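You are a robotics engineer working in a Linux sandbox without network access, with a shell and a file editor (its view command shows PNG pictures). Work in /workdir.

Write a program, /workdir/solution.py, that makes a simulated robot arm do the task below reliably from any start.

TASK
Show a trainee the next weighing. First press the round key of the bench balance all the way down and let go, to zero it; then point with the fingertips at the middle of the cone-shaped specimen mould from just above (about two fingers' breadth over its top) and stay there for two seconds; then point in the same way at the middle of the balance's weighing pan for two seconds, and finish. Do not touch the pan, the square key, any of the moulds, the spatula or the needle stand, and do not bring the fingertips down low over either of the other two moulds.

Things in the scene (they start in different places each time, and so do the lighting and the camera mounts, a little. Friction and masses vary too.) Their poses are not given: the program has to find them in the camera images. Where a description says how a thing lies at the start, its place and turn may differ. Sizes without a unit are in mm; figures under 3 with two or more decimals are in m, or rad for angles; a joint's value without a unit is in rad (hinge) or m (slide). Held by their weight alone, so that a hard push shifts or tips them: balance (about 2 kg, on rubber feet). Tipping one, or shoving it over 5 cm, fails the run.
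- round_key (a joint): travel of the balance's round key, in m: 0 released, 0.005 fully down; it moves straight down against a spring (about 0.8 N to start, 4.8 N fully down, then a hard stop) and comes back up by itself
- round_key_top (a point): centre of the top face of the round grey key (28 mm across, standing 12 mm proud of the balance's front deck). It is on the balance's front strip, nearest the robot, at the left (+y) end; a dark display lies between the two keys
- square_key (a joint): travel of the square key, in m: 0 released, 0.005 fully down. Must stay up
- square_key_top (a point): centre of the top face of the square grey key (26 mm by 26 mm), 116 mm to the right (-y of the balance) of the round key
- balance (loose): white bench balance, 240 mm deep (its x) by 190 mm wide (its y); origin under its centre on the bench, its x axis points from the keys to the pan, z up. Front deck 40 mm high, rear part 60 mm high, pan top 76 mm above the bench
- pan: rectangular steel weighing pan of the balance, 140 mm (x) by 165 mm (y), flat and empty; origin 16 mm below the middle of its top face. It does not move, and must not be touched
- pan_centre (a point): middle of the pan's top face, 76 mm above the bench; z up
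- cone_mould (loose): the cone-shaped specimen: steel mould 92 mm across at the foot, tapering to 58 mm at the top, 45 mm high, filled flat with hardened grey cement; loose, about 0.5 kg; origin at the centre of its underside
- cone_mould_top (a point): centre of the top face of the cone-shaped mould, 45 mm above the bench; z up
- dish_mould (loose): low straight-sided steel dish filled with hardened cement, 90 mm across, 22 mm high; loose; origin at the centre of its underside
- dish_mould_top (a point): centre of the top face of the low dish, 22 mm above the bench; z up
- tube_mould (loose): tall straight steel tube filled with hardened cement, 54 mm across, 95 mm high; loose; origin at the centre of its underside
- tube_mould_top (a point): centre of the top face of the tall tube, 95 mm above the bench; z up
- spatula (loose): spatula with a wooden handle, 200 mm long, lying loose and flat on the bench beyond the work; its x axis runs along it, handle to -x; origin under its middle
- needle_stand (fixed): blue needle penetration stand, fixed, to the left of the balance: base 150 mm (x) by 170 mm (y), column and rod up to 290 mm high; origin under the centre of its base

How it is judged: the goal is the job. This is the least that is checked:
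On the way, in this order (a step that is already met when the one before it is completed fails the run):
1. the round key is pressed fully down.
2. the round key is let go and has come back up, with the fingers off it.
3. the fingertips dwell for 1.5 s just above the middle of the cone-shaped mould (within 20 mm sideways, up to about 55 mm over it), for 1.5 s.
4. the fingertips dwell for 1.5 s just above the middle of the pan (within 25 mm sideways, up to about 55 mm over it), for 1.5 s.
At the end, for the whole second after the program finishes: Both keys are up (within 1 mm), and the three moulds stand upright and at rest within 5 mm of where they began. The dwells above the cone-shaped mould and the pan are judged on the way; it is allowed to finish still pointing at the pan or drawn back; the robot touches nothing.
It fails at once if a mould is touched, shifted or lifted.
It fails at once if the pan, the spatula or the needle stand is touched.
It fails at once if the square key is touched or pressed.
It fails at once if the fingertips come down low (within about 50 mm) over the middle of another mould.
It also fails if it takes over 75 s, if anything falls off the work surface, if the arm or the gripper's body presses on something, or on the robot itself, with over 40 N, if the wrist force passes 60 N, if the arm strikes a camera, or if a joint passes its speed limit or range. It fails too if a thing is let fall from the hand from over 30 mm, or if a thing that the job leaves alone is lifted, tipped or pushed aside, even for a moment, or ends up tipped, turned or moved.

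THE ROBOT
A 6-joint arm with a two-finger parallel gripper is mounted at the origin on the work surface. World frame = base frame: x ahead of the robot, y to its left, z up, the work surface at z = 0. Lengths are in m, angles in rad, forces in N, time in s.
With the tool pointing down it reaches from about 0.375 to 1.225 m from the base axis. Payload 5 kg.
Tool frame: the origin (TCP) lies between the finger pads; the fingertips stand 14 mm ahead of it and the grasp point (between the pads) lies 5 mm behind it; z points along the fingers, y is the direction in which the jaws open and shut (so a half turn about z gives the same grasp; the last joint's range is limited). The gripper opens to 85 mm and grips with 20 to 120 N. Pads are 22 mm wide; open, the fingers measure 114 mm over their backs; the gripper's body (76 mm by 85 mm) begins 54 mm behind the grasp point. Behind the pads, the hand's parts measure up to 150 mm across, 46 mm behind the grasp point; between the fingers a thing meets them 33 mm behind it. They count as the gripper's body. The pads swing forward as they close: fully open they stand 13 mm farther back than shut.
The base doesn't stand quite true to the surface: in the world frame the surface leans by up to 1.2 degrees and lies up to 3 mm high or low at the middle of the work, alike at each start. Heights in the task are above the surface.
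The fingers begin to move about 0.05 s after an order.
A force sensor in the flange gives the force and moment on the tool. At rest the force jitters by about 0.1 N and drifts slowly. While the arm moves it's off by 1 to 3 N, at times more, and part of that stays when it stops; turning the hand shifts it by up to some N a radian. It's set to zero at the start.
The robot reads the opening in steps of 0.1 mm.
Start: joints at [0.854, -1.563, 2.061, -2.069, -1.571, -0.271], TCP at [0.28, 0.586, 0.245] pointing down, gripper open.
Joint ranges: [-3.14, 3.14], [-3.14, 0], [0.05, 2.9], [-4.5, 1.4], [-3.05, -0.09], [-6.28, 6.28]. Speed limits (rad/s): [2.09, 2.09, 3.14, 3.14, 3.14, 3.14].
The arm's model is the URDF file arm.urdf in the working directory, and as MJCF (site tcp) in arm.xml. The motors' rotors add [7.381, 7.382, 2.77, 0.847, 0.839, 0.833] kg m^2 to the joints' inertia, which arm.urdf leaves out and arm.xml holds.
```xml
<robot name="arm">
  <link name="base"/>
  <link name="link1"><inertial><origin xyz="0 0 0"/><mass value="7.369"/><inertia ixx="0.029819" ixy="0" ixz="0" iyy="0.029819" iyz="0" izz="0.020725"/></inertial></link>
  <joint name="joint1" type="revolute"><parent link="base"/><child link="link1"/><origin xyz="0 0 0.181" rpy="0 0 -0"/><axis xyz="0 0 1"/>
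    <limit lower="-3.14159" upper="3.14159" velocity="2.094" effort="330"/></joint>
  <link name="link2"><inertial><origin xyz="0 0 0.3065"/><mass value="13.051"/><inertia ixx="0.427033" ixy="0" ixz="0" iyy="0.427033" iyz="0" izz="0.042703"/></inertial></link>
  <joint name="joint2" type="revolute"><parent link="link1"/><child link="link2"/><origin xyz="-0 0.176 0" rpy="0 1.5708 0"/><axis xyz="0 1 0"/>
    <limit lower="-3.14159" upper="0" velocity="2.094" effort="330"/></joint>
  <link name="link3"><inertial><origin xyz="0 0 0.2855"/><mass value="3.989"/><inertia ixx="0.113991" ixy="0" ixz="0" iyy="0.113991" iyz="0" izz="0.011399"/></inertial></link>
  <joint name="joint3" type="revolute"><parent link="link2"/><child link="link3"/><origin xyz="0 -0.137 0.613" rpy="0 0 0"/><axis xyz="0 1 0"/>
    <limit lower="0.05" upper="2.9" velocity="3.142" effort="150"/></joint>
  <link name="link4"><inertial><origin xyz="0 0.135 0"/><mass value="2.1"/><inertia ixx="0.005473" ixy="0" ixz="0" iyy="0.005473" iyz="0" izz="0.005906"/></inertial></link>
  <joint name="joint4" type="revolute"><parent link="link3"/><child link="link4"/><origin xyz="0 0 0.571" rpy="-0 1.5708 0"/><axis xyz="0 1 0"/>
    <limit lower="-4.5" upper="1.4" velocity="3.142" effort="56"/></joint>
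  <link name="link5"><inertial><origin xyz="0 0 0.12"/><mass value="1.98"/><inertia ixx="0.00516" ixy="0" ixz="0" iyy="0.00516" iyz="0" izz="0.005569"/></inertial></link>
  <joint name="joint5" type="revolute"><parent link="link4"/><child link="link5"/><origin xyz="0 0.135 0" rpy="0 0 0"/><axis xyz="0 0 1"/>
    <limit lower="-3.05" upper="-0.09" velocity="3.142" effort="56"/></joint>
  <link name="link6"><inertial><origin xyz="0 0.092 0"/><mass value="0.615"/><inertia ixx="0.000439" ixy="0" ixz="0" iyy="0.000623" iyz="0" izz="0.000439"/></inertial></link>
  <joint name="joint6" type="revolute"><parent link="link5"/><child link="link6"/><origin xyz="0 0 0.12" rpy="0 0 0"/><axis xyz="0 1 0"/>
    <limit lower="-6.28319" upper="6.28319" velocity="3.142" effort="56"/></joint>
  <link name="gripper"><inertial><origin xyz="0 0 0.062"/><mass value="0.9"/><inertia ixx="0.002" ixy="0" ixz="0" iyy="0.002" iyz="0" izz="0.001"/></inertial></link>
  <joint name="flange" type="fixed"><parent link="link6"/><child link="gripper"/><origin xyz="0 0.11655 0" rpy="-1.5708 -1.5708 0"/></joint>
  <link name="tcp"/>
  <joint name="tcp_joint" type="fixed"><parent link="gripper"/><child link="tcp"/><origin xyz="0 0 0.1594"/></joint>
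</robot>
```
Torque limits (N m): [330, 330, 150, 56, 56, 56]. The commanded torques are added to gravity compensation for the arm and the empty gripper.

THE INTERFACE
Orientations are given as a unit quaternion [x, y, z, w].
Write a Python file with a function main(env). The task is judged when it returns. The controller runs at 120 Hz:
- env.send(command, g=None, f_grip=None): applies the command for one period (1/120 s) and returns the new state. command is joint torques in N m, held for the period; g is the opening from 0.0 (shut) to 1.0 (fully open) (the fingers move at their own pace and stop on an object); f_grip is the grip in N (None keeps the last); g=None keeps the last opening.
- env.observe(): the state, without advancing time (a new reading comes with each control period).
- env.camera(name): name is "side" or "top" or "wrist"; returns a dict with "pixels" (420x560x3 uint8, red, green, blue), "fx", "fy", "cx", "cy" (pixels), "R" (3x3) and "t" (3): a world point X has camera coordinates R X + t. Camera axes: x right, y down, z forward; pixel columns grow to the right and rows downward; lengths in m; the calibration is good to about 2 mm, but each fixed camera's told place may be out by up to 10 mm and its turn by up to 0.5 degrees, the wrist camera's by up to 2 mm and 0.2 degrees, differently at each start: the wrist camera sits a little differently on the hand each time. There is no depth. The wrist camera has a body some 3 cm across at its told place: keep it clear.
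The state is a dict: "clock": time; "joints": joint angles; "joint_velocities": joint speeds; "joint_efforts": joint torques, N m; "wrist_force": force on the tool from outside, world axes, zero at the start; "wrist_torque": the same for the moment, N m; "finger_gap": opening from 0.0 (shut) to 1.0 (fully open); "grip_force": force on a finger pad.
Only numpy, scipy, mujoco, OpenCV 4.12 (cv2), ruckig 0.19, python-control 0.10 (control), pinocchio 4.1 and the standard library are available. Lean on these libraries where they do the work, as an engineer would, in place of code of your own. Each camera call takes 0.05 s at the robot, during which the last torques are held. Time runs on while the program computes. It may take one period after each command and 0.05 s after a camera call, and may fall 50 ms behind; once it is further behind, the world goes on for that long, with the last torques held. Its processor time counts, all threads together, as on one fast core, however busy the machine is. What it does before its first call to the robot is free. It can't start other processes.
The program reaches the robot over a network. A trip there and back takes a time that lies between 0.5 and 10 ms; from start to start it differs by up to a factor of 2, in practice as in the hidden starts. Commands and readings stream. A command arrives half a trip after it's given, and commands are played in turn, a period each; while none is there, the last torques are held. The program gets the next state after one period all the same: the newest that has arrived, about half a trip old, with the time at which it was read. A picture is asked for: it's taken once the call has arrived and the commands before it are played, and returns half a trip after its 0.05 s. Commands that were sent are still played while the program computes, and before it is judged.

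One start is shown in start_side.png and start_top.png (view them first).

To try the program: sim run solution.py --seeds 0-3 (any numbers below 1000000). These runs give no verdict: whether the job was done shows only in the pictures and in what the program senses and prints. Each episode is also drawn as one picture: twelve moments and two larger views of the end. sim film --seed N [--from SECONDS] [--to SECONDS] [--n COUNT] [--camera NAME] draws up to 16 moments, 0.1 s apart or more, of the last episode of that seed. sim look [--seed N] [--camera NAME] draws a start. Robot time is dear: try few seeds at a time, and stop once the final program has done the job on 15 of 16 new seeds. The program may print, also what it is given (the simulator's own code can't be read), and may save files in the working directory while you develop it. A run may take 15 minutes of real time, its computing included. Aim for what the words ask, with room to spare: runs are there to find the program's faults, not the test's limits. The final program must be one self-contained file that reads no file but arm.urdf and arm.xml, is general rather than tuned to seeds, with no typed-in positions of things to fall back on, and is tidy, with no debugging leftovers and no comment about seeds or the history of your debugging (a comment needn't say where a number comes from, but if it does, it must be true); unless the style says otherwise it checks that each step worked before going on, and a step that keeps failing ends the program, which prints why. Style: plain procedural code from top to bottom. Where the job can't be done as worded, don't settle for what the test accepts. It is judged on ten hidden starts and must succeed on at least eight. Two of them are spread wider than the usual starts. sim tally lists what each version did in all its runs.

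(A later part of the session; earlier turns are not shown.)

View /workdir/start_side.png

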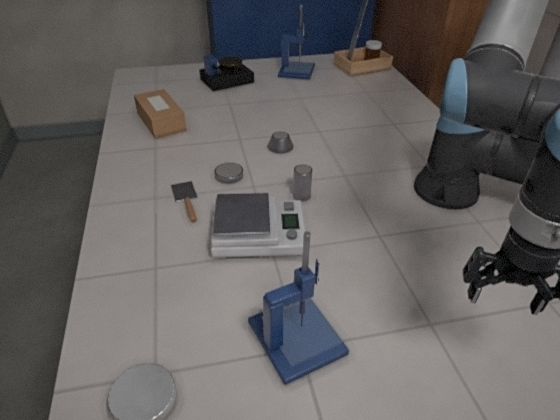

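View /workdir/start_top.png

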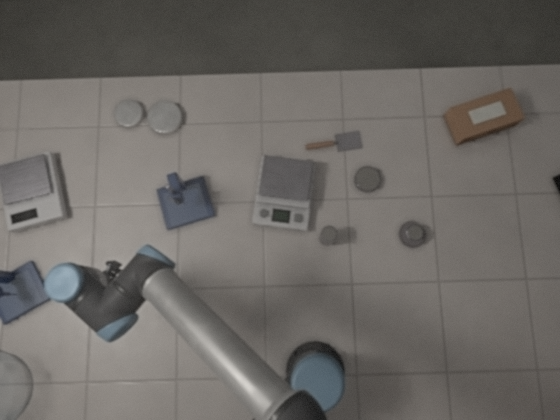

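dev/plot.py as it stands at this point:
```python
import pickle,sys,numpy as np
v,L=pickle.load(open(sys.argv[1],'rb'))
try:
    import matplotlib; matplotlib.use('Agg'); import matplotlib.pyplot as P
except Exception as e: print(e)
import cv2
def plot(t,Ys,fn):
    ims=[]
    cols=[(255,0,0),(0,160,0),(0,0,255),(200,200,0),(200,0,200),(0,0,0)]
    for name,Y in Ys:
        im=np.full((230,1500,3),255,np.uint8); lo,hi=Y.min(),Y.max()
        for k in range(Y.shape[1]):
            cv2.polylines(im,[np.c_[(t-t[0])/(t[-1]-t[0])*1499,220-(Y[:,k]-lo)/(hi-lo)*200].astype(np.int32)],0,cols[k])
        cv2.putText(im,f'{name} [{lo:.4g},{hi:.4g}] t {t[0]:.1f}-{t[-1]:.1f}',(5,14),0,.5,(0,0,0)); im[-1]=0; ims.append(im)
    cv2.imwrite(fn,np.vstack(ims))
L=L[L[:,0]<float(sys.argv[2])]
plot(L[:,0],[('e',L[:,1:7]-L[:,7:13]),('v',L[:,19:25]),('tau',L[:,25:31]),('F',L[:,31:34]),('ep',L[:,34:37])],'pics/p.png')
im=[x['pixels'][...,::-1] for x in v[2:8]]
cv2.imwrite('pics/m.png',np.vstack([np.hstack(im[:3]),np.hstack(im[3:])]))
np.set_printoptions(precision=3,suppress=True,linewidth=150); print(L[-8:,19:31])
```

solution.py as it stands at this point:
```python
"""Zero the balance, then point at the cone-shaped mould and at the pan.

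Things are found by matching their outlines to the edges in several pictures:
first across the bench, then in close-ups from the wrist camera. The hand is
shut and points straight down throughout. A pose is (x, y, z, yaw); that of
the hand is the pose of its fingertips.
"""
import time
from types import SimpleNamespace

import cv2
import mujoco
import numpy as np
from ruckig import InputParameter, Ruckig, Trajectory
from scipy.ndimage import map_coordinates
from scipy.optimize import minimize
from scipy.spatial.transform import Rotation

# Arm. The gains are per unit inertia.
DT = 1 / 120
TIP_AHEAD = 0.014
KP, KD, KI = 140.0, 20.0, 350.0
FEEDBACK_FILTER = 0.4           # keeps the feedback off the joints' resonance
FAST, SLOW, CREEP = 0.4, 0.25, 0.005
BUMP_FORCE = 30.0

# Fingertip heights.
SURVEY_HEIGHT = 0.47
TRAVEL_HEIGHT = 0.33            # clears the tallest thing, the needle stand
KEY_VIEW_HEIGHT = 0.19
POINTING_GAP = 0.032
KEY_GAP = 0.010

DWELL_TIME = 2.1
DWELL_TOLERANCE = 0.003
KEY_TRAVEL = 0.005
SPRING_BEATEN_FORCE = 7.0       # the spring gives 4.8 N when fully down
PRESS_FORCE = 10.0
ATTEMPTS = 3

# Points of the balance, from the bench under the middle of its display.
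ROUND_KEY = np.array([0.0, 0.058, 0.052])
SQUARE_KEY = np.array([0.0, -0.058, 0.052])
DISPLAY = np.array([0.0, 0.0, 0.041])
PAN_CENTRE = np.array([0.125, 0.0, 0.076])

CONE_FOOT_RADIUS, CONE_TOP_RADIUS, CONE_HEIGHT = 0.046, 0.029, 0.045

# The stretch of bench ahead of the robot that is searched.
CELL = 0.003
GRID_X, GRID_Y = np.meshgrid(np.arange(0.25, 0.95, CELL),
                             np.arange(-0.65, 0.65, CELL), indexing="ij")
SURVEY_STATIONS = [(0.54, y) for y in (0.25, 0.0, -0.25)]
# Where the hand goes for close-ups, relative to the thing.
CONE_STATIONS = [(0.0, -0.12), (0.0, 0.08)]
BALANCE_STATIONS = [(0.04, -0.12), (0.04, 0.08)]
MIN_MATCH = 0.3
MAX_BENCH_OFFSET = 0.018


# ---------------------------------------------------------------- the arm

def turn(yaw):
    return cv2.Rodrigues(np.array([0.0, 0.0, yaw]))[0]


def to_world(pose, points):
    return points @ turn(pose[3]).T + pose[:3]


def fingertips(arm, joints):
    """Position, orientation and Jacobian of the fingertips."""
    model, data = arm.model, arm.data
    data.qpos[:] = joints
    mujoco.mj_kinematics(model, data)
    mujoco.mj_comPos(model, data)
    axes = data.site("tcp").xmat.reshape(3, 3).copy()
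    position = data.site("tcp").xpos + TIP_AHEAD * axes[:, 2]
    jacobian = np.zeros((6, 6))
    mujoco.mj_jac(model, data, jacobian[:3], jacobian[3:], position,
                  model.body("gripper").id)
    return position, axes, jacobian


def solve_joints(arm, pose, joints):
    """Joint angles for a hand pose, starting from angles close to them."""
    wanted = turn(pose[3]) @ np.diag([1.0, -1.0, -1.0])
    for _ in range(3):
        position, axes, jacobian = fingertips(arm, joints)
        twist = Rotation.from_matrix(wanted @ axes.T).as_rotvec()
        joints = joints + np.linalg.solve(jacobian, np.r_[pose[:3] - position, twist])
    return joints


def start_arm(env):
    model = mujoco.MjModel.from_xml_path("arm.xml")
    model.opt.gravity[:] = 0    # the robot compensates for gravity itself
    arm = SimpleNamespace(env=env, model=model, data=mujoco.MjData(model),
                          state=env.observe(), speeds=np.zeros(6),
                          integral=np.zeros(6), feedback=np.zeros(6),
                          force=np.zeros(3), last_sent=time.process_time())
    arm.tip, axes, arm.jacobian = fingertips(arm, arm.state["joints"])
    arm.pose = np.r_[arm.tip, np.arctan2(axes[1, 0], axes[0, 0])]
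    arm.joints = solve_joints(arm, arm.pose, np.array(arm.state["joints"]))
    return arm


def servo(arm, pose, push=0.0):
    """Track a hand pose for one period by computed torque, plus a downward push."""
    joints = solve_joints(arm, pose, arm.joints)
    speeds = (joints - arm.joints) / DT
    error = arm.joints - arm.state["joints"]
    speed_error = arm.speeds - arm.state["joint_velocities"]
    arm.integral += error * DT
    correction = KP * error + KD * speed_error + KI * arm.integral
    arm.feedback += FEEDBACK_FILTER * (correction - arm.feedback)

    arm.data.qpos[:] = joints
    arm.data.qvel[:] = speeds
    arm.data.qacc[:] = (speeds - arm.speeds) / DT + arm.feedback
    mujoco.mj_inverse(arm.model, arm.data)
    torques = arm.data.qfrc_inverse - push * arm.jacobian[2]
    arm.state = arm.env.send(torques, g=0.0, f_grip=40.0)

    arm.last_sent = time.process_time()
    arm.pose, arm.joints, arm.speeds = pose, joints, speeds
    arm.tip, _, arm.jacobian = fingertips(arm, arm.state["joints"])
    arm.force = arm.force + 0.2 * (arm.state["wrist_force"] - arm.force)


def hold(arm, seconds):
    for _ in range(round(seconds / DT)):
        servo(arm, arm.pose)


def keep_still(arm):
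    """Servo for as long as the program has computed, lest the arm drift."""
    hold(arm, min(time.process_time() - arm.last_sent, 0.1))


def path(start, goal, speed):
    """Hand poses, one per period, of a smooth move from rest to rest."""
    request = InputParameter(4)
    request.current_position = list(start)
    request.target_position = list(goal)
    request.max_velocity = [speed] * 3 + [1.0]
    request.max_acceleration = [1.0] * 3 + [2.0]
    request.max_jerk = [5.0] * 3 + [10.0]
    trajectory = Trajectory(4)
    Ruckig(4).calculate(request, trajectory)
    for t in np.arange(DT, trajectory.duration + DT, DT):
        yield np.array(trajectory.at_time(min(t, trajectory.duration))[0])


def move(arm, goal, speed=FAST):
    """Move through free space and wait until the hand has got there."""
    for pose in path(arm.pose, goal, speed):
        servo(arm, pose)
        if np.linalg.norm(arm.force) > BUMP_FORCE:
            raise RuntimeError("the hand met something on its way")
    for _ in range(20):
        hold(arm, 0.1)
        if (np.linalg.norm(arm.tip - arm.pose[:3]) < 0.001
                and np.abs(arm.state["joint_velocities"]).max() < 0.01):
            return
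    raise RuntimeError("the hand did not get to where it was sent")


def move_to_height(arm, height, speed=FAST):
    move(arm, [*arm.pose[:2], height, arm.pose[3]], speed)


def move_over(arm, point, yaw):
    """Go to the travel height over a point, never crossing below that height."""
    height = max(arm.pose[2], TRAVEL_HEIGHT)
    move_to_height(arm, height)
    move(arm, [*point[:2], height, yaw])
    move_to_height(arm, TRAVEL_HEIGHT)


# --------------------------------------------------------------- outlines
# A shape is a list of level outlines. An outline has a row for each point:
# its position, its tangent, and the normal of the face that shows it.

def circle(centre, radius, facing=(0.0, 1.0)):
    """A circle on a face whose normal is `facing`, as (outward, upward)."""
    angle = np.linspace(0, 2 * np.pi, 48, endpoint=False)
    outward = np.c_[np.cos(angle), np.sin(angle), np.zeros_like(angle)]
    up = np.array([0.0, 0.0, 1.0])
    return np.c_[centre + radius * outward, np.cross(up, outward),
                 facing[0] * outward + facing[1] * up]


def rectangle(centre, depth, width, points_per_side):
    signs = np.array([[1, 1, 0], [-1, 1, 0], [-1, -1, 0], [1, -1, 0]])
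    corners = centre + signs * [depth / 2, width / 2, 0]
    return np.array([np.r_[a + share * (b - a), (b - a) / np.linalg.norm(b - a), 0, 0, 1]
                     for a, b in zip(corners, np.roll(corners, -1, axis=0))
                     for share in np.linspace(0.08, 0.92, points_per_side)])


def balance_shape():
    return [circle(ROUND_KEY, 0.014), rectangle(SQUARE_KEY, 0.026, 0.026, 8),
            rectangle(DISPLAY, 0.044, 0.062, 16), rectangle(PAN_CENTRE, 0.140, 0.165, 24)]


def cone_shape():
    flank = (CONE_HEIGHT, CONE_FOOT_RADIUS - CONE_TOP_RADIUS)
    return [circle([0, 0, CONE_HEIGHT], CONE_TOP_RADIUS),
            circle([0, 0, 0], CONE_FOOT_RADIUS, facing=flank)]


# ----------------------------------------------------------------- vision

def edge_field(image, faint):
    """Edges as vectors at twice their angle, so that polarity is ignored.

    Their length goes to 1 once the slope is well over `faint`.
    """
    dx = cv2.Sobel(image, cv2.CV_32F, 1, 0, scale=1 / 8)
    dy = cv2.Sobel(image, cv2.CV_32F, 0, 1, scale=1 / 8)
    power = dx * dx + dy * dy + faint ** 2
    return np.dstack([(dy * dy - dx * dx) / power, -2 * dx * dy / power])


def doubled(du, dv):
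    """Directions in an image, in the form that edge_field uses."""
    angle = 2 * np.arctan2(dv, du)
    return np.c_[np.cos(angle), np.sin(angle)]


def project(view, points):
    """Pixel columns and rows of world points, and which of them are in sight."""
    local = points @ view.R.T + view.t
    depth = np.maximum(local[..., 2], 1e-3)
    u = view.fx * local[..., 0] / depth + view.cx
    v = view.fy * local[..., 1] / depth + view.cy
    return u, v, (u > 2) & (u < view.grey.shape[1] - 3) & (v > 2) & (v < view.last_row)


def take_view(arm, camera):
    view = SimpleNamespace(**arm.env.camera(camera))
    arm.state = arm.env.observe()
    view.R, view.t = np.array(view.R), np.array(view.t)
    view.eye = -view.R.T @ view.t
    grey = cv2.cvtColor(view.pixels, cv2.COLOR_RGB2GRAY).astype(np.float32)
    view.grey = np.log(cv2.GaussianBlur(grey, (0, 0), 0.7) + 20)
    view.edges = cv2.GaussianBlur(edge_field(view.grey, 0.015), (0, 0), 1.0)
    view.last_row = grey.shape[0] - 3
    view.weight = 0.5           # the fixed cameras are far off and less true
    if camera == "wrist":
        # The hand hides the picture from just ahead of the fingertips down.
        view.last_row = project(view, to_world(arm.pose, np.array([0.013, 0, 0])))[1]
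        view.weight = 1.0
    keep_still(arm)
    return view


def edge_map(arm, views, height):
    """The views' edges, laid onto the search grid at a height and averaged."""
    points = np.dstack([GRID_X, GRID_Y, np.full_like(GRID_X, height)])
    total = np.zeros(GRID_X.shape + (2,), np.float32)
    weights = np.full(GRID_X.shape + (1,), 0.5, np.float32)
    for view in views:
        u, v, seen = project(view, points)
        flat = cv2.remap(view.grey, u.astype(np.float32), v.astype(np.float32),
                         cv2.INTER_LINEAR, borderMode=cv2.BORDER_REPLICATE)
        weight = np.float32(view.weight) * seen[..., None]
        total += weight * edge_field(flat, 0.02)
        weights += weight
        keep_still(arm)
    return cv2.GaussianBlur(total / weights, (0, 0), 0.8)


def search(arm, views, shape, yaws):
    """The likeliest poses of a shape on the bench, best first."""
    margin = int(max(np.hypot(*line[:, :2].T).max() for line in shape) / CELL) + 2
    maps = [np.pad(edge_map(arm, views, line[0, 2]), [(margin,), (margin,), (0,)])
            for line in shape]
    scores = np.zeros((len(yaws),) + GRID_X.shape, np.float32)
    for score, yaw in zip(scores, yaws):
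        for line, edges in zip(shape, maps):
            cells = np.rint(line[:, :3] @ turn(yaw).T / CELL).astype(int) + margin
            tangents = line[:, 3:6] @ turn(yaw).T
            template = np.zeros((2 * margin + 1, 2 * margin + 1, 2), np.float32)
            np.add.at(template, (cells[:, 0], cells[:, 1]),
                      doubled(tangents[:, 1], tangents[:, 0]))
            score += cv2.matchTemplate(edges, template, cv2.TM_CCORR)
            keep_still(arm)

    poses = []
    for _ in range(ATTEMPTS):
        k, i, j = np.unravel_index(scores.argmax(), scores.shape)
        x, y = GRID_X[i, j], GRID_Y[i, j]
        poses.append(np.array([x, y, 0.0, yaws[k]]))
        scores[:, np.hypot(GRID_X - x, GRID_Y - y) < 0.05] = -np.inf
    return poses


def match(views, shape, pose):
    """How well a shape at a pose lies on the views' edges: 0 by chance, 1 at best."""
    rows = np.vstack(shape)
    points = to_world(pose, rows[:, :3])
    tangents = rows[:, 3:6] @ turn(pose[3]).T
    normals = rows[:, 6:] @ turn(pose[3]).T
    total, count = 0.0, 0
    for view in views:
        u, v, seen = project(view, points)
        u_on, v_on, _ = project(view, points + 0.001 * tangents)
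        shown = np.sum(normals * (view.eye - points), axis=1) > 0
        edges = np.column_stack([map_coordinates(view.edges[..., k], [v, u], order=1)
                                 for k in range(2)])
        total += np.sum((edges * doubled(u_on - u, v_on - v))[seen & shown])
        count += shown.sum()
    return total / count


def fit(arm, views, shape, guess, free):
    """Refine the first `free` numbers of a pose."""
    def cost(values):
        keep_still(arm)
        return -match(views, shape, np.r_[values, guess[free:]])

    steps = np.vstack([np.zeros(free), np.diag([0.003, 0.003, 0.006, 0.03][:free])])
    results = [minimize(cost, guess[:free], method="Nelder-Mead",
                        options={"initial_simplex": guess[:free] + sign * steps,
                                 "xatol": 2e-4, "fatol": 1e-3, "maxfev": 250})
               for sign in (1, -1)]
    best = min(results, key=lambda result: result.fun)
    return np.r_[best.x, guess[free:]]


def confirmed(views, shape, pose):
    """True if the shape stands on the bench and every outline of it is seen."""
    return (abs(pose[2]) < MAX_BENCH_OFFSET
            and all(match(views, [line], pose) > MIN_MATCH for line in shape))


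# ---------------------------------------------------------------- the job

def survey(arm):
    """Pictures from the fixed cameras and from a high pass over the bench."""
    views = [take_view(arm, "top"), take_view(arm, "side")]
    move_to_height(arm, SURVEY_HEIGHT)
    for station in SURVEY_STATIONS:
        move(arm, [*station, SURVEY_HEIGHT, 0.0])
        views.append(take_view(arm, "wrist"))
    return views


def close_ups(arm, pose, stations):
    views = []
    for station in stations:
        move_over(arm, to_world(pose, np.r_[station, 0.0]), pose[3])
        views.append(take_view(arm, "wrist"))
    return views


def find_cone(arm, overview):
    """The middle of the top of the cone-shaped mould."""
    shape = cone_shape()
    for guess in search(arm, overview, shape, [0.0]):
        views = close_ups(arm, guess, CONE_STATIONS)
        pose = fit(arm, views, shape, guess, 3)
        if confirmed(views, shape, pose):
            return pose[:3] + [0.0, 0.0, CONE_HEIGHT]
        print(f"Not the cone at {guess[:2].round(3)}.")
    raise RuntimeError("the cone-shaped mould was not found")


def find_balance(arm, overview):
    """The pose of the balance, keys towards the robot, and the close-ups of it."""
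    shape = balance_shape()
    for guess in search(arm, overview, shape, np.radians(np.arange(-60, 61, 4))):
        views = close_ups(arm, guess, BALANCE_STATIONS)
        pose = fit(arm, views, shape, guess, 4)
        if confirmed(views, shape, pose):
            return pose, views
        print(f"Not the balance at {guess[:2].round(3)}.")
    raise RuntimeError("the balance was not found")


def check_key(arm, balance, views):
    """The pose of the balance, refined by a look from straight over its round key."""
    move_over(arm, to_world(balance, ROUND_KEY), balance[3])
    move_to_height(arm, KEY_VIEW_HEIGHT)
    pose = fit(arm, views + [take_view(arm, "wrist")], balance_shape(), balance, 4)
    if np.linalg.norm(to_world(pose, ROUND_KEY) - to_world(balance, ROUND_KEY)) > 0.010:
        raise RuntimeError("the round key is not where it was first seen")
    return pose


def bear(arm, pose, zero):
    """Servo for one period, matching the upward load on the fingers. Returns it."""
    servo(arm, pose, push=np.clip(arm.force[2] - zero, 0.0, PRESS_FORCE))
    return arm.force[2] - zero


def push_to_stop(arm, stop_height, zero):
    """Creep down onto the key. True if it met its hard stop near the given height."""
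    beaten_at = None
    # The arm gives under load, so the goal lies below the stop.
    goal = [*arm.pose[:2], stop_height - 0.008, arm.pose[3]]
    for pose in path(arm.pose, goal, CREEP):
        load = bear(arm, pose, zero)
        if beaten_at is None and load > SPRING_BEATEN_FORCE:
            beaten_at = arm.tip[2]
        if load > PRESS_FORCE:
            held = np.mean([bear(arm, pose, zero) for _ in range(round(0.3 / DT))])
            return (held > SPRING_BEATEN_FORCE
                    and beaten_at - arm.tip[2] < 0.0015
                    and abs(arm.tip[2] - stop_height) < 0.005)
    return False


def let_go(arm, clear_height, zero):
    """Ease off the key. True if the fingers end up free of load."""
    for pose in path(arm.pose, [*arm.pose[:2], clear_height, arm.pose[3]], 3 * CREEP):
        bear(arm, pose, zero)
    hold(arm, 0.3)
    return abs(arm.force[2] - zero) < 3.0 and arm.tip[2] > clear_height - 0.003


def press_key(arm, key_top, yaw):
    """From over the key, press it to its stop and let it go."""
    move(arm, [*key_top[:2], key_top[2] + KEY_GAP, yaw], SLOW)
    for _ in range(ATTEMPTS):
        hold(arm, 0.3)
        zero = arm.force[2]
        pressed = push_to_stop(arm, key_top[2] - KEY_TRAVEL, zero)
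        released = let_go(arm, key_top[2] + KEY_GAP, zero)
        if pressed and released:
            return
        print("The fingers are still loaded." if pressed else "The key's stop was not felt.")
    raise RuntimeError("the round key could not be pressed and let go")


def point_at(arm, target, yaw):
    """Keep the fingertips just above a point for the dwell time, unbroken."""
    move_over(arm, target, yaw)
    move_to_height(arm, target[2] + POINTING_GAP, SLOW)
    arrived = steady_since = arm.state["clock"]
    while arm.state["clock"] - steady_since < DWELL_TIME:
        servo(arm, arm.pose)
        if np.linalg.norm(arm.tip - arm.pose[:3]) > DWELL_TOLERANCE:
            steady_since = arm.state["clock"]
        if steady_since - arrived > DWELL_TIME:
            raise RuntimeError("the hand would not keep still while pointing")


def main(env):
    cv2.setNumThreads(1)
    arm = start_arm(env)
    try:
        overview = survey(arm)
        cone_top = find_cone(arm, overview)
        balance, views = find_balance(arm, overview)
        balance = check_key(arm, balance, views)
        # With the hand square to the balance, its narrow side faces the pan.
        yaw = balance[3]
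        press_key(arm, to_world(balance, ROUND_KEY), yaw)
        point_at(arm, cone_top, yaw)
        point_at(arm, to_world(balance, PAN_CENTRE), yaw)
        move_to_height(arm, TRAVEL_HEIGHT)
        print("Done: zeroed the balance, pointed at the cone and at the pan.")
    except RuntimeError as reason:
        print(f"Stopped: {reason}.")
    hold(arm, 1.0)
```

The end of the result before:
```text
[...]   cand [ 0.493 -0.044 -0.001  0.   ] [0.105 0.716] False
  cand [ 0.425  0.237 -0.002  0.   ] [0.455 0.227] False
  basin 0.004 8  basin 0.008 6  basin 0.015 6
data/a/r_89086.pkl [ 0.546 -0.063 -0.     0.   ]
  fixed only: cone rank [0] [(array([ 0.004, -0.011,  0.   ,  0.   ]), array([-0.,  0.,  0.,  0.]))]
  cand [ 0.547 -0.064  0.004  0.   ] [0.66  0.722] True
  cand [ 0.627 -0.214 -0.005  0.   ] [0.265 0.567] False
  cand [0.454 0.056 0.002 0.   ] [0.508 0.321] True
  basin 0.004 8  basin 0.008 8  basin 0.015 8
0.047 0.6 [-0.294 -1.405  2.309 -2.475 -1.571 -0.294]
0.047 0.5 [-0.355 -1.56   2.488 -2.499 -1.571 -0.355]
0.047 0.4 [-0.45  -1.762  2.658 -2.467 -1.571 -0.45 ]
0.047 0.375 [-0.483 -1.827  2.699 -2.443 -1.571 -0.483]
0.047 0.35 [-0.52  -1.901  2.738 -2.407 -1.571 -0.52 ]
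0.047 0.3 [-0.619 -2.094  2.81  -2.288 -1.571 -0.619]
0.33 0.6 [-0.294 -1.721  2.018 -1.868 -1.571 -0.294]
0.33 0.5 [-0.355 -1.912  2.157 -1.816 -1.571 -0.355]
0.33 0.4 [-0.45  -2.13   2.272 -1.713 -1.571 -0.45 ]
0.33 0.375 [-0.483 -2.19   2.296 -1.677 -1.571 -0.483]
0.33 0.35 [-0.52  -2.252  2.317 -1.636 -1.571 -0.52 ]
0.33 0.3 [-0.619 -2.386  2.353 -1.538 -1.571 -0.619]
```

```bash
cd /workdir; python3 - <<'E'
s=open('solution.py').read()
def rep(a,b):
    global s
    assert s.count(a)==1,a
    s=s.replace(a,b)
rep("MIN_MATCH = 0.3\n","CANDIDATES = 8\nMIN_MATCH = 0.35\n")
rep('''    poses = []
    for _ in range(ATTEMPTS):''','''    poses = []
    for _ in range(CANDIDATES):''')
rep("guess[:free] + sign * steps","guess[:free] + scale * steps"); rep("for sign in (1, -1)]","for scale in (1, -1, 3, -3)]")
rep("PAN_CENTRE = np.array([0.125, 0.0, 0.076])\n","""PAN_CENTRE = np.array([0.125, 0.0, 0.076])
BODY_CENTRE = np.array([0.085, 0.0, 0.0])
BODY_SIZE = np.array([0.240, 0.190])
BALANCE_YAWS = np.radians(np.arange(-60, 61, 4))    # keys towards the robot
""")
rep(s[s.index("def find_cone"):s.index("def check_key")],'''def on_balance(balance, point):
    offset = (point - to_world(balance, BODY_CENTRE)) @ turn(balance[3])
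    return np.all(np.abs(offset[:2]) < BODY_SIZE / 2)


def find_up_close(arm, name, shape, guesses, stations):
    """The pose of the first guess that close-ups bear out, and those close-ups."""
    for guess in guesses[:ATTEMPTS]:
        views = close_ups(arm, guess, stations)
        pose = fit(arm, views, shape, guess)
        if confirmed(views, shape, pose):
            return pose, views
        print(f"The {name} is not at {guess[:2].round(3)}.")
    raise RuntimeError(f"the {name} was not found")


'''.replace("guesses, stations)","guesses, stations, free)").replace("shape, guess)","shape, guess, free)"))
rep('''        cone_top = find_cone(arm, overview)
        balance, views = find_balance(arm, overview)
        balance = check_key(arm, balance, views)
''','''        balances = search(arm, overview, balance_shape(), BALANCE_YAWS)
        cones = [guess for guess in search(arm, overview, cone_shape(), [0.0])
                 if not on_balance(balances[0], guess[:3])]
        cone, _ = find_up_close(arm, "cone-shaped mould", cone_shape(), cones,
                                CONE_STATIONS, free=3)
        balance, views = find_up_close(arm, "balance", balance_shape(), balances,
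                                       BALANCE_STATIONS, free=4)
        balance = check_key(arm, balance, views)

''')
rep("balance_shape(), balance, 4)","balance_shape(), balance, free=4)")
rep("point_at(arm, cone_top, yaw)","point_at(arm, cone[:3] + [0.0, 0.0, CONE_HEIGHT], yaw)")
rep("    # The arm gives under load, so the goal lies below the stop.\n","    # The height is only known from pictures, so the goal lies below it.\n")
open('solution.py','w').write(s)
E
python3 dev/margin.py | grep -E "basin|True"; sim run solution.py --seeds 100-103
```

```text
  cand [ 0.655 -0.058  0.003  0.   ] [0.706 0.637] True
  basin 0.004 8  basin 0.008 8  basin 0.015 8
  cand [ 0.577 -0.098  0.007  0.   ] [0.606 0.634] True
  basin 0.004 8  basin 0.008 8  basin 0.015 8
  cand [0.506 0.012 0.005 0.   ] [0.662 0.732] True
  basin 0.004 8  basin 0.008 8  basin 0.015 8
  cand [ 0.654 -0.081  0.005  0.   ] [0.481 0.661] True
  basin 0.004 8  basin 0.008 7  basin 0.015 8
  cand [ 0.547 -0.064  0.004  0.   ] [0.66  0.722] True
  basin 0.004 8  basin 0.008 8  basin 0.015 8
seed 100: ran (41.38 s, 0.25 s of it while the program computed)
  peaks (forces smoothed over 0.04 s; joint_speed as a share of its limit): {'wrist_N': 12.98, 'joint_speed': 0.39}
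  printed:
    Done: zeroed the balance, pointed at the cone and at the pan.
seed 101: ran (40.05 s, 0.25 s of it while the program computed)
  peaks (forces smoothed over 0.04 s; joint_speed as a share of its limit): {'wrist_N': 12.79, 'joint_speed': 0.5}
  printed:
    Done: zeroed the balance, pointed at the cone and at the pan.
seed 102: ran (39.29 s, 0.25 s of it while the program computed)
  peaks (forces smoothed over 0.04 s; joint_speed as a share of its limit): {'wrist_N': 12.57, 'joint_speed': 0.44}
  printed:
    Done: zeroed the balance, pointed at the cone and at the pan.
seed 103: ran (41.08 s, 0.2 s of it while the program computed)
  peaks (forces smoothed over 0.04 s; joint_speed as a share of its limit): {'wrist_N': 12.94, 'joint_speed': 0.4}
  printed:
    Done: zeroed the balance, pointed at the cone and at the pan.
seed 100 drawn, picture: /workdir/pics/film_15_100.png
seed 101 drawn, picture: /workdir/pics/film_15_101.png
seed 102 drawn, picture: /workdir/pics/film_15_102.png
seed 103 drawn, picture: /workdir/pics/film_15_103.png
4 run
```

```bash
cd /workdir; sim film --seed 100 --from 21 --to 39 --n 16 --camera wrist | tee /tmp/o; cp $(grep -o '/workdir/.*png' /tmp/o) pics/f.png; sim film --seed 101 --from 21 --to 38 --n 16 --camera side | tee /tmp/o; cp $(grep -o '/workdir/.*png' /tmp/o) pics/g.png
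```

View /workdir/pics/f.png

View /workdir/pics/g.png

```text
picture: /workdir/pics/part_0_100.png
picture: /workdir/pics/part_1_101.png
```

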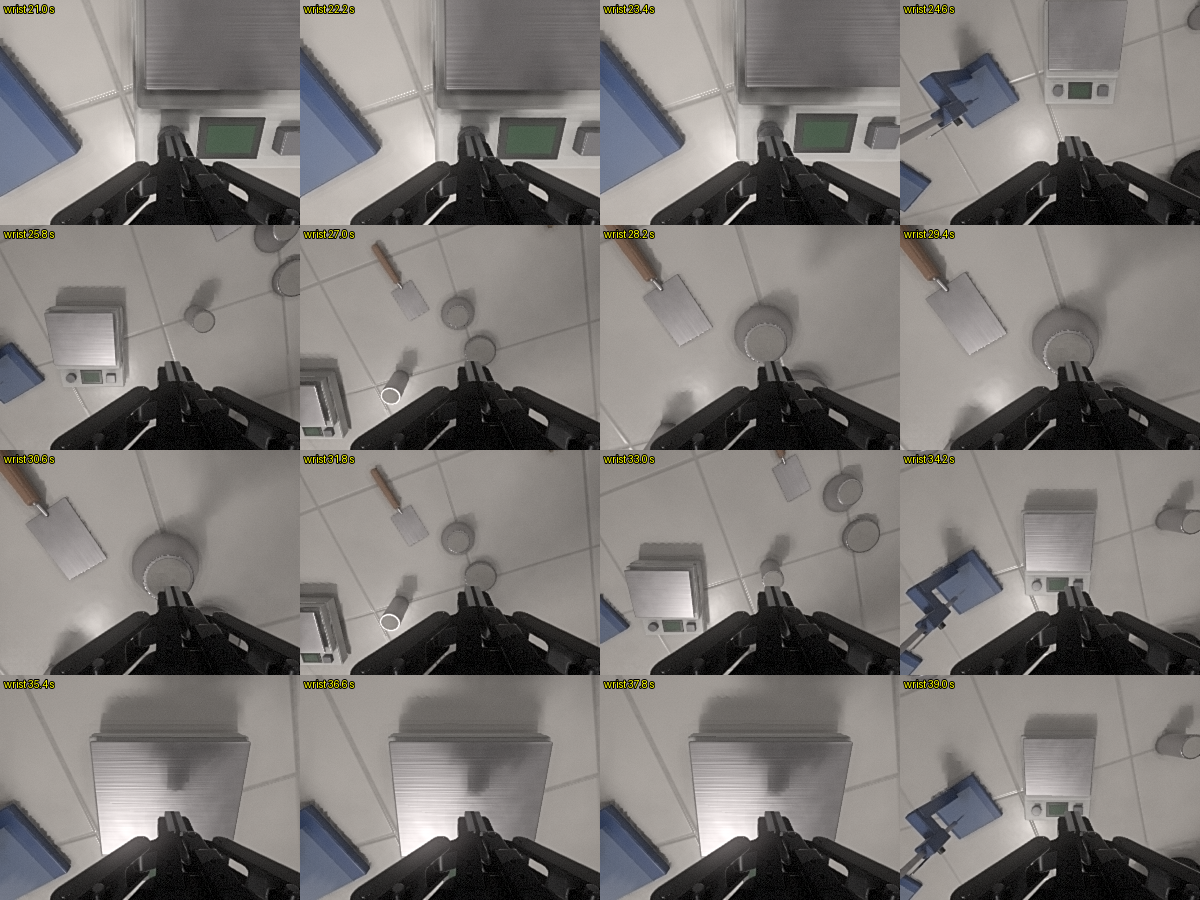

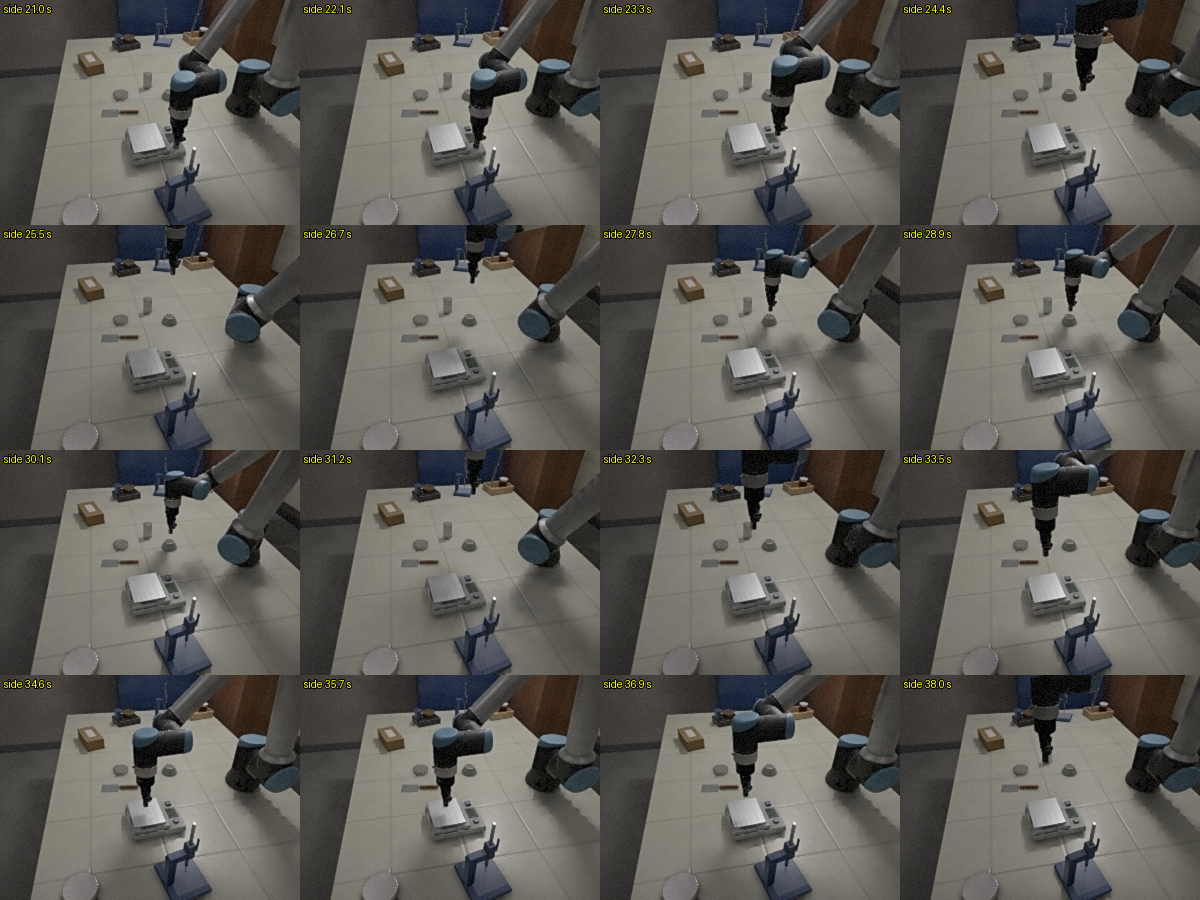

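```bash
cd /workdir; for r in 104-107 108-111 112-115; do sim run solution.py --seeds $r | grep -v -E "drawn|printed" | tee /tmp/r; [ $(grep -c Done /tmp/r) = 4 ] || break; done
```

```text
seed 104: ran (39.92 s, 0.25 s of it while the program computed)
  peaks (forces smoothed over 0.04 s; joint_speed as a share of its limit): {'wrist_N': 12.61, 'joint_speed': 0.38}
    Done: zeroed the balance, pointed at the cone and at the pan.
seed 105: ran (39.2 s, 0.25 s of it while the program computed)
  peaks (forces smoothed over 0.04 s; joint_speed as a share of its limit): {'wrist_N': 12.85, 'joint_speed': 0.4}
    Done: zeroed the balance, pointed at the cone and at the pan.
seed 106: ran (40.38 s, 0.25 s of it while the program computed)
  peaks (forces smoothed over 0.04 s; joint_speed as a share of its limit): {'wrist_N': 12.92, 'joint_speed': 0.41}
    Done: zeroed the balance, pointed at the cone and at the pan.
seed 107: ran (40.02 s, 0.25 s of it while the program computed)
  peaks (forces smoothed over 0.04 s; joint_speed as a share of its limit): {'wrist_N': 11.93, 'joint_speed': 0.45}
    Done: zeroed the balance, pointed at the cone and at the pan.
4 run
seed 108: ran (41.63 s, 0.3 s of it while the program computed)
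  peaks (forces smoothed over 0.04 s; joint_speed as a share of its limit): {'wrist_N': 12.55, 'joint_speed': 0.45}
    Done: zeroed the balance, pointed at the cone and at the pan.
seed 109: ran (40.52 s, 0.2 s of it while the program computed)
  peaks (forces smoothed over 0.04 s; joint_speed as a share of its limit): {'wrist_N': 12.31, 'joint_speed': 0.45}
    Done: zeroed the balance, pointed at the cone and at the pan.
seed 110: ran (39.33 s, 0.25 s of it while the program computed)
  peaks (forces smoothed over 0.04 s; joint_speed as a share of its limit): {'wrist_N': 13.35, 'joint_speed': 0.4}
    Done: zeroed the balance, pointed at the cone and at the pan.
seed 111: ran (38.67 s, 0.2 s of it while the program computed)
  peaks (forces smoothed over 0.04 s; joint_speed as a share of its limit): {'wrist_N': 12.44, 'joint_speed': 0.47}
    Done: zeroed the balance, pointed at the cone and at the pan.
4 run
seed 112: ran (41.07 s, 0.25 s of it while the program computed)
  peaks (forces smoothed over 0.04 s; joint_speed as a share of its limit): {'wrist_N': 11.96, 'joint_speed': 0.37}
    Done: zeroed the balance, pointed at the cone and at the pan.
seed 113: ran (38.83 s, 0.25 s of it while the program computed)
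  peaks (forces smoothed over 0.04 s; joint_speed as a share of its limit): {'wrist_N': 12.51, 'joint_speed': 0.42}
    Done: zeroed the balance, pointed at the cone and at the pan.
seed 114: ran (38.18 s, 0.2 s of it while the program computed)
  peaks (forces smoothed over 0.04 s; joint_speed as a share of its limit): {'wrist_N': 13.12, 'joint_speed': 0.41}
    Done: zeroed the balance, pointed at the cone and at the pan.
seed 115: ran (38.55 s, 0.25 s of it while the program computed)
  peaks (forces smoothed over 0.04 s; joint_speed as a share of its limit): {'wrist_N': 12.55, 'joint_speed': 0.42}
    Done: zeroed the balance, pointed at the cone and at the pan.
4 run
```

```bash
cd /workdir; python3 - <<'E'
import subprocess,cv2,numpy as np,re
T=[41.38,40.05,39.29,41.08,39.92,39.2,40.38,40.02,41.63,40.52,39.33,38.67,41.07,38.83,38.18,38.55]
tiles=[]
for i,t in enumerate(T):
    for back in (18.3,11.1,4.2):
        o=subprocess.run(f'sim film --seed {100+i} --from {t-back:.2f} --to {t-back+.1:.2f} --n 1 --camera wrist',shell=True,capture_output=True,text=True)
        im=cv2.imread(re.search(r'/workdir/\S+png',o.stdout)[0]); h=im.shape[0]
        im=cv2.resize(im[:,:h*4//3],(280,210),interpolation=cv2.INTER_AREA); cv2.putText(im,str(100+i),(235,15),0,.5,(0,0,255)); tiles.append(im)
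cv2.imwrite('pics/m.png',np.vstack([np.hstack(tiles[i:i+6]) for i in range(0,48,6)]))
E
sim tally; sed -n '/- the job/,$p' solution.py; sed -n 1,62p solution.py
```

View /workdir/pics/m.png

```text
version 1, dev/probe.py: 1 runs, on seeds 0; peak wrist force 0 N, highest fall 0 mm, largest shift of a thing to be left alone 0 mm
version 2, dev/collect.py: 2 runs, on seeds 0-1; peak wrist force 43 N, highest fall 0 mm, largest shift of a thing to be left alone 0 mm
version 3, dev/ident.py: 1 runs, on seeds 1; peak wrist force 2 N, highest fall 0 mm, largest shift of a thing to be left alone 0 mm
version 4, dev/logged.py: 2 runs, on seeds 2-3; peak wrist force 2 N, highest fall 0 mm, largest shift of a thing to be left alone 0 mm
version 5, dev/logged.py: 2 runs, on seeds 2-3; peak wrist force 13 N, highest fall 0 mm, largest shift of a thing to be left alone 0 mm
version 6, dev/logged.py: 3 runs, on seeds 6-8; peak wrist force 12 N, highest fall 0 mm, largest shift of a thing to be left alone 0 mm
version 7, solution.py as it stands: 16 runs, on seeds 100-115; peak wrist force 13 N, highest fall 0 mm, largest shift of a thing to be left alone 0 mm
# ---------------------------------------------------------------- the job

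def survey(arm):
    """Pictures from the fixed cameras and from a high pass over the bench."""
    views = [take_view(arm, "top"), take_view(arm, "side")]
    move_to_height(arm, SURVEY_HEIGHT)
    for station in SURVEY_STATIONS:
        move(arm, [*station, SURVEY_HEIGHT, 0.0])
        views.append(take_view(arm, "wrist"))
    return views


def close_ups(arm, pose, stations):
    views = []
    for station in stations:
        move_over(arm, to_world(pose, np.r_[station, 0.0]), pose[3])
        views.append(take_view(arm, "wrist"))
    return views


def on_balance(balance, point):
    offset = (point - to_world(balance, BODY_CENTRE)) @ turn(balance[3])
    return np.all(np.abs(offset[:2]) < BODY_SIZE / 2)


def find_up_close(arm, name, shape, guesses, stations, free):
    """The pose of the first guess that close-ups bear out, and those close-ups."""
    for guess in guesses[:ATTEMPTS]:
        views = close_ups(arm, guess, stations)
        pose = fit(arm, views, shape, guess, free)
        if confirmed(views, shape, pose):
            return pose, views
        print(f"The {name} is not at {guess[:2].round(3)}.")
    raise RuntimeError(f"the {name} was not found")


def check_key(arm, balance, views):
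    """The pose of the balance, refined by a look from straight over its round key."""
    move_over(arm, to_world(balance, ROUND_KEY), balance[3])
    move_to_height(arm, KEY_VIEW_HEIGHT)
    pose = fit(arm, views + [take_view(arm, "wrist")], balance_shape(), balance, free=4)
    if np.linalg.norm(to_world(pose, ROUND_KEY) - to_world(balance, ROUND_KEY)) > 0.010:
        raise RuntimeError("the round key is not where it was first seen")
    return pose


def bear(arm, pose, zero):
    """Servo for one period, matching the upward load on the fingers. Returns it."""
    servo(arm, pose, push=np.clip(arm.force[2] - zero, 0.0, PRESS_FORCE))
    return arm.force[2] - zero


def push_to_stop(arm, stop_height, zero):
    """Creep down onto the key. True if it met its hard stop near the given height."""
    beaten_at = None
    # The height is only known from pictures, so the goal lies below it.
    goal = [*arm.pose[:2], stop_height - 0.008, arm.pose[3]]
    for pose in path(arm.pose, goal, CREEP):
        load = bear(arm, pose, zero)
        if beaten_at is None and load > SPRING_BEATEN_FORCE:
            beaten_at = arm.tip[2]
        if load > PRESS_FORCE:
            held = np.mean([bear(arm, pose, zero) for _ in range(round(0.3 / DT))])
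            return (held > SPRING_BEATEN_FORCE
                    and beaten_at - arm.tip[2] < 0.0015
                    and abs(arm.tip[2] - stop_height) < 0.005)
    return False


def let_go(arm, clear_height, zero):
    """Ease off the key. True if the fingers end up free of load."""
    for pose in path(arm.pose, [*arm.pose[:2], clear_height, arm.pose[3]], 3 * CREEP):
        bear(arm, pose, zero)
    hold(arm, 0.3)
    return abs(arm.force[2] - zero) < 3.0 and arm.tip[2] > clear_height - 0.003


def press_key(arm, key_top, yaw):
    """From over the key, press it to its stop and let it go."""
    move(arm, [*key_top[:2], key_top[2] + KEY_GAP, yaw], SLOW)
    for _ in range(ATTEMPTS):
        hold(arm, 0.3)
        zero = arm.force[2]
        pressed = push_to_stop(arm, key_top[2] - KEY_TRAVEL, zero)
        released = let_go(arm, key_top[2] + KEY_GAP, zero)
        if pressed and released:
            return
        print("The fingers are still loaded." if pressed else "The key's stop was not felt.")
    raise RuntimeError("the round key could not be pressed and let go")


def point_at(arm, target, yaw):
    """Keep the fingertips just above a point for the dwell time, unbroken."""
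    move_over(arm, target, yaw)
    move_to_height(arm, target[2] + POINTING_GAP, SLOW)
    arrived = steady_since = arm.state["clock"]
    while arm.state["clock"] - steady_since < DWELL_TIME:
        servo(arm, arm.pose)
        if np.linalg.norm(arm.tip - arm.pose[:3]) > DWELL_TOLERANCE:
            steady_since = arm.state["clock"]
        if steady_since - arrived > DWELL_TIME:
            raise RuntimeError("the hand would not keep still while pointing")


def main(env):
    cv2.setNumThreads(1)
    arm = start_arm(env)
    try:
        overview = survey(arm)
        balances = search(arm, overview, balance_shape(), BALANCE_YAWS)
        cones = [guess for guess in search(arm, overview, cone_shape(), [0.0])
                 if not on_balance(balances[0], guess[:3])]
        cone, _ = find_up_close(arm, "cone-shaped mould", cone_shape(), cones,
                                CONE_STATIONS, free=3)
        balance, views = find_up_close(arm, "balance", balance_shape(), balances,
                                       BALANCE_STATIONS, free=4)
        balance = check_key(arm, balance, views)

        # With the hand square to the balance, its narrow side faces the pan.
        yaw = balance[3]
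        press_key(arm, to_world(balance, ROUND_KEY), yaw)
        point_at(arm, cone[:3] + [0.0, 0.0, CONE_HEIGHT], yaw)
        point_at(arm, to_world(balance, PAN_CENTRE), yaw)
        move_to_height(arm, TRAVEL_HEIGHT)
        print("Done: zeroed the balance, pointed at the cone and at the pan.")
    except RuntimeError as reason:
        print(f"Stopped: {reason}.")
    hold(arm, 1.0)
"""Zero the balance, then point at the cone-shaped mould and at the pan.

Things are found by matching their outlines to the edges in several pictures:
first across the bench, then in close-ups from the wrist camera. The hand is
shut and points straight down throughout. A pose is (x, y, z, yaw); that of
the hand is the pose of its fingertips.
"""
import time
from types import SimpleNamespace

import cv2
import mujoco
import numpy as np
from ruckig import InputParameter, Ruckig, Trajectory
from scipy.ndimage import map_coordinates
from scipy.optimize import minimize
from scipy.spatial.transform import Rotation

# Arm. The gains are per unit inertia.
DT = 1 / 120
TIP_AHEAD = 0.014
KP, KD, KI = 140.0, 20.0, 350.0
FEEDBACK_FILTER = 0.4           # keeps the feedback off the joints' resonance
FAST, SLOW, CREEP = 0.4, 0.25, 0.005
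BUMP_FORCE = 30.0

# Fingertip heights.
SURVEY_HEIGHT = 0.47
TRAVEL_HEIGHT = 0.33            # clears the tallest thing, the needle stand
KEY_VIEW_HEIGHT = 0.19
POINTING_GAP = 0.032
KEY_GAP = 0.010

DWELL_TIME = 2.1
DWELL_TOLERANCE = 0.003
KEY_TRAVEL = 0.005
SPRING_BEATEN_FORCE = 7.0       # the spring gives 4.8 N when fully down
PRESS_FORCE = 10.0
ATTEMPTS = 3

# Points of the balance, from the bench under the middle of its display.
ROUND_KEY = np.array([0.0, 0.058, 0.052])
SQUARE_KEY = np.array([0.0, -0.058, 0.052])
DISPLAY = np.array([0.0, 0.0, 0.041])
PAN_CENTRE = np.array([0.125, 0.0, 0.076])
BODY_CENTRE = np.array([0.085, 0.0, 0.0])
BODY_SIZE = np.array([0.240, 0.190])
BALANCE_YAWS = np.radians(np.arange(-60, 61, 4))    # keys towards the robot

CONE_FOOT_RADIUS, CONE_TOP_RADIUS, CONE_HEIGHT = 0.046, 0.029, 0.045

# The stretch of bench ahead of the robot that is searched.
CELL = 0.003
GRID_X, GRID_Y = np.meshgrid(np.arange(0.25, 0.95, CELL),
                             np.arange(-0.65, 0.65, CELL), indexing="ij")
SURVEY_STATIONS = [(0.54, y) for y in (0.25, 0.0, -0.25)]
# Where the hand goes for close-ups, relative to the thing.
CONE_STATIONS = [(0.0, -0.12), (0.0, 0.08)]
BALANCE_STATIONS = [(0.04, -0.12), (0.04, 0.08)]
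CANDIDATES = 8
MIN_MATCH = 0.35
MAX_BENCH_OFFSET = 0.018
```

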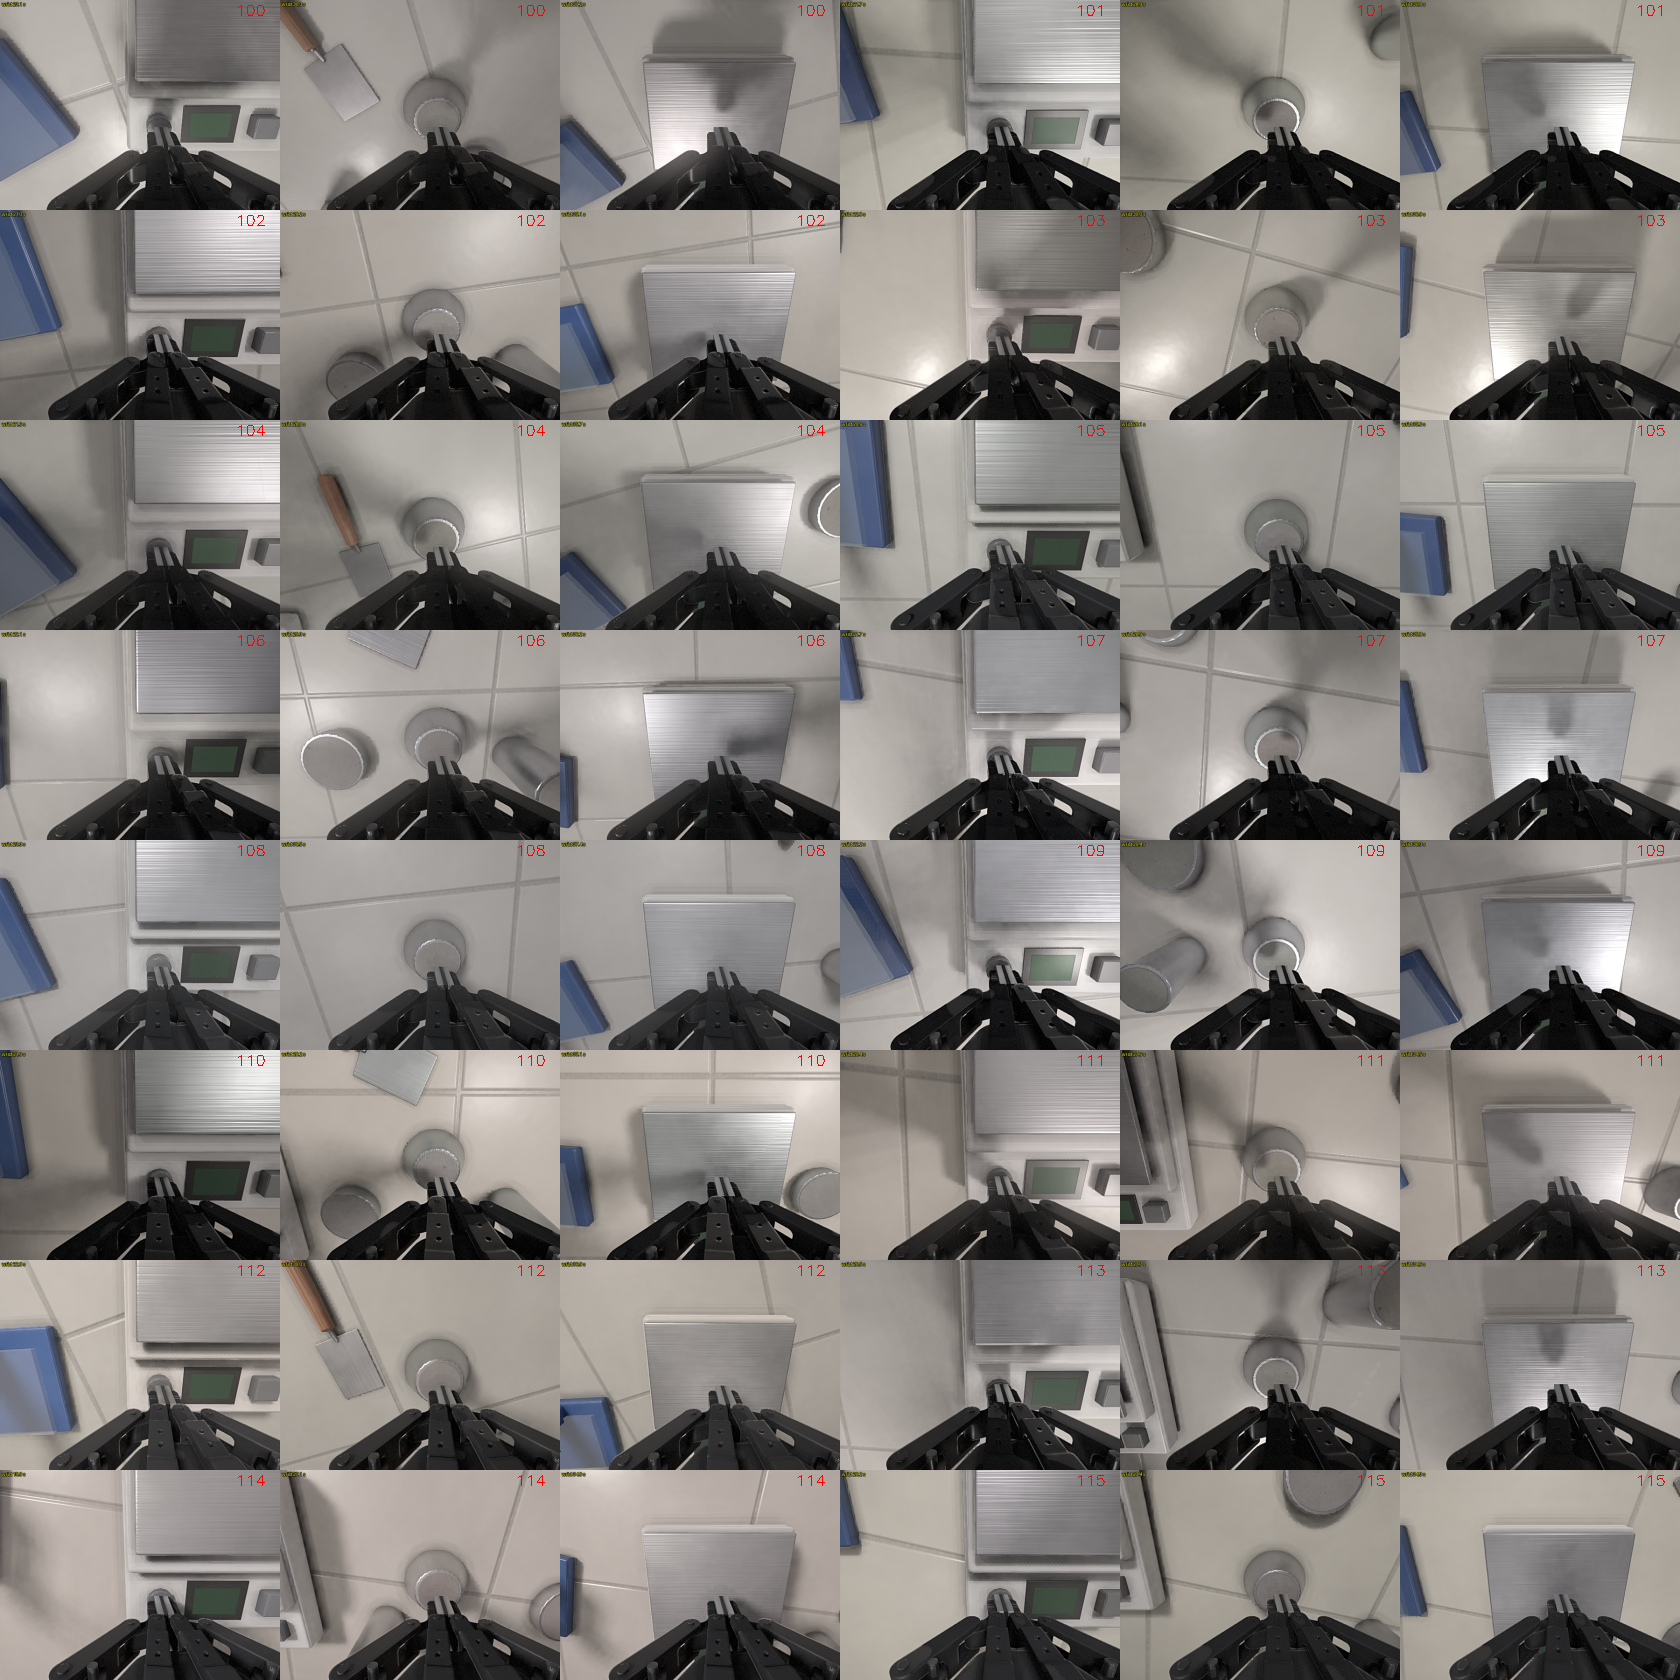

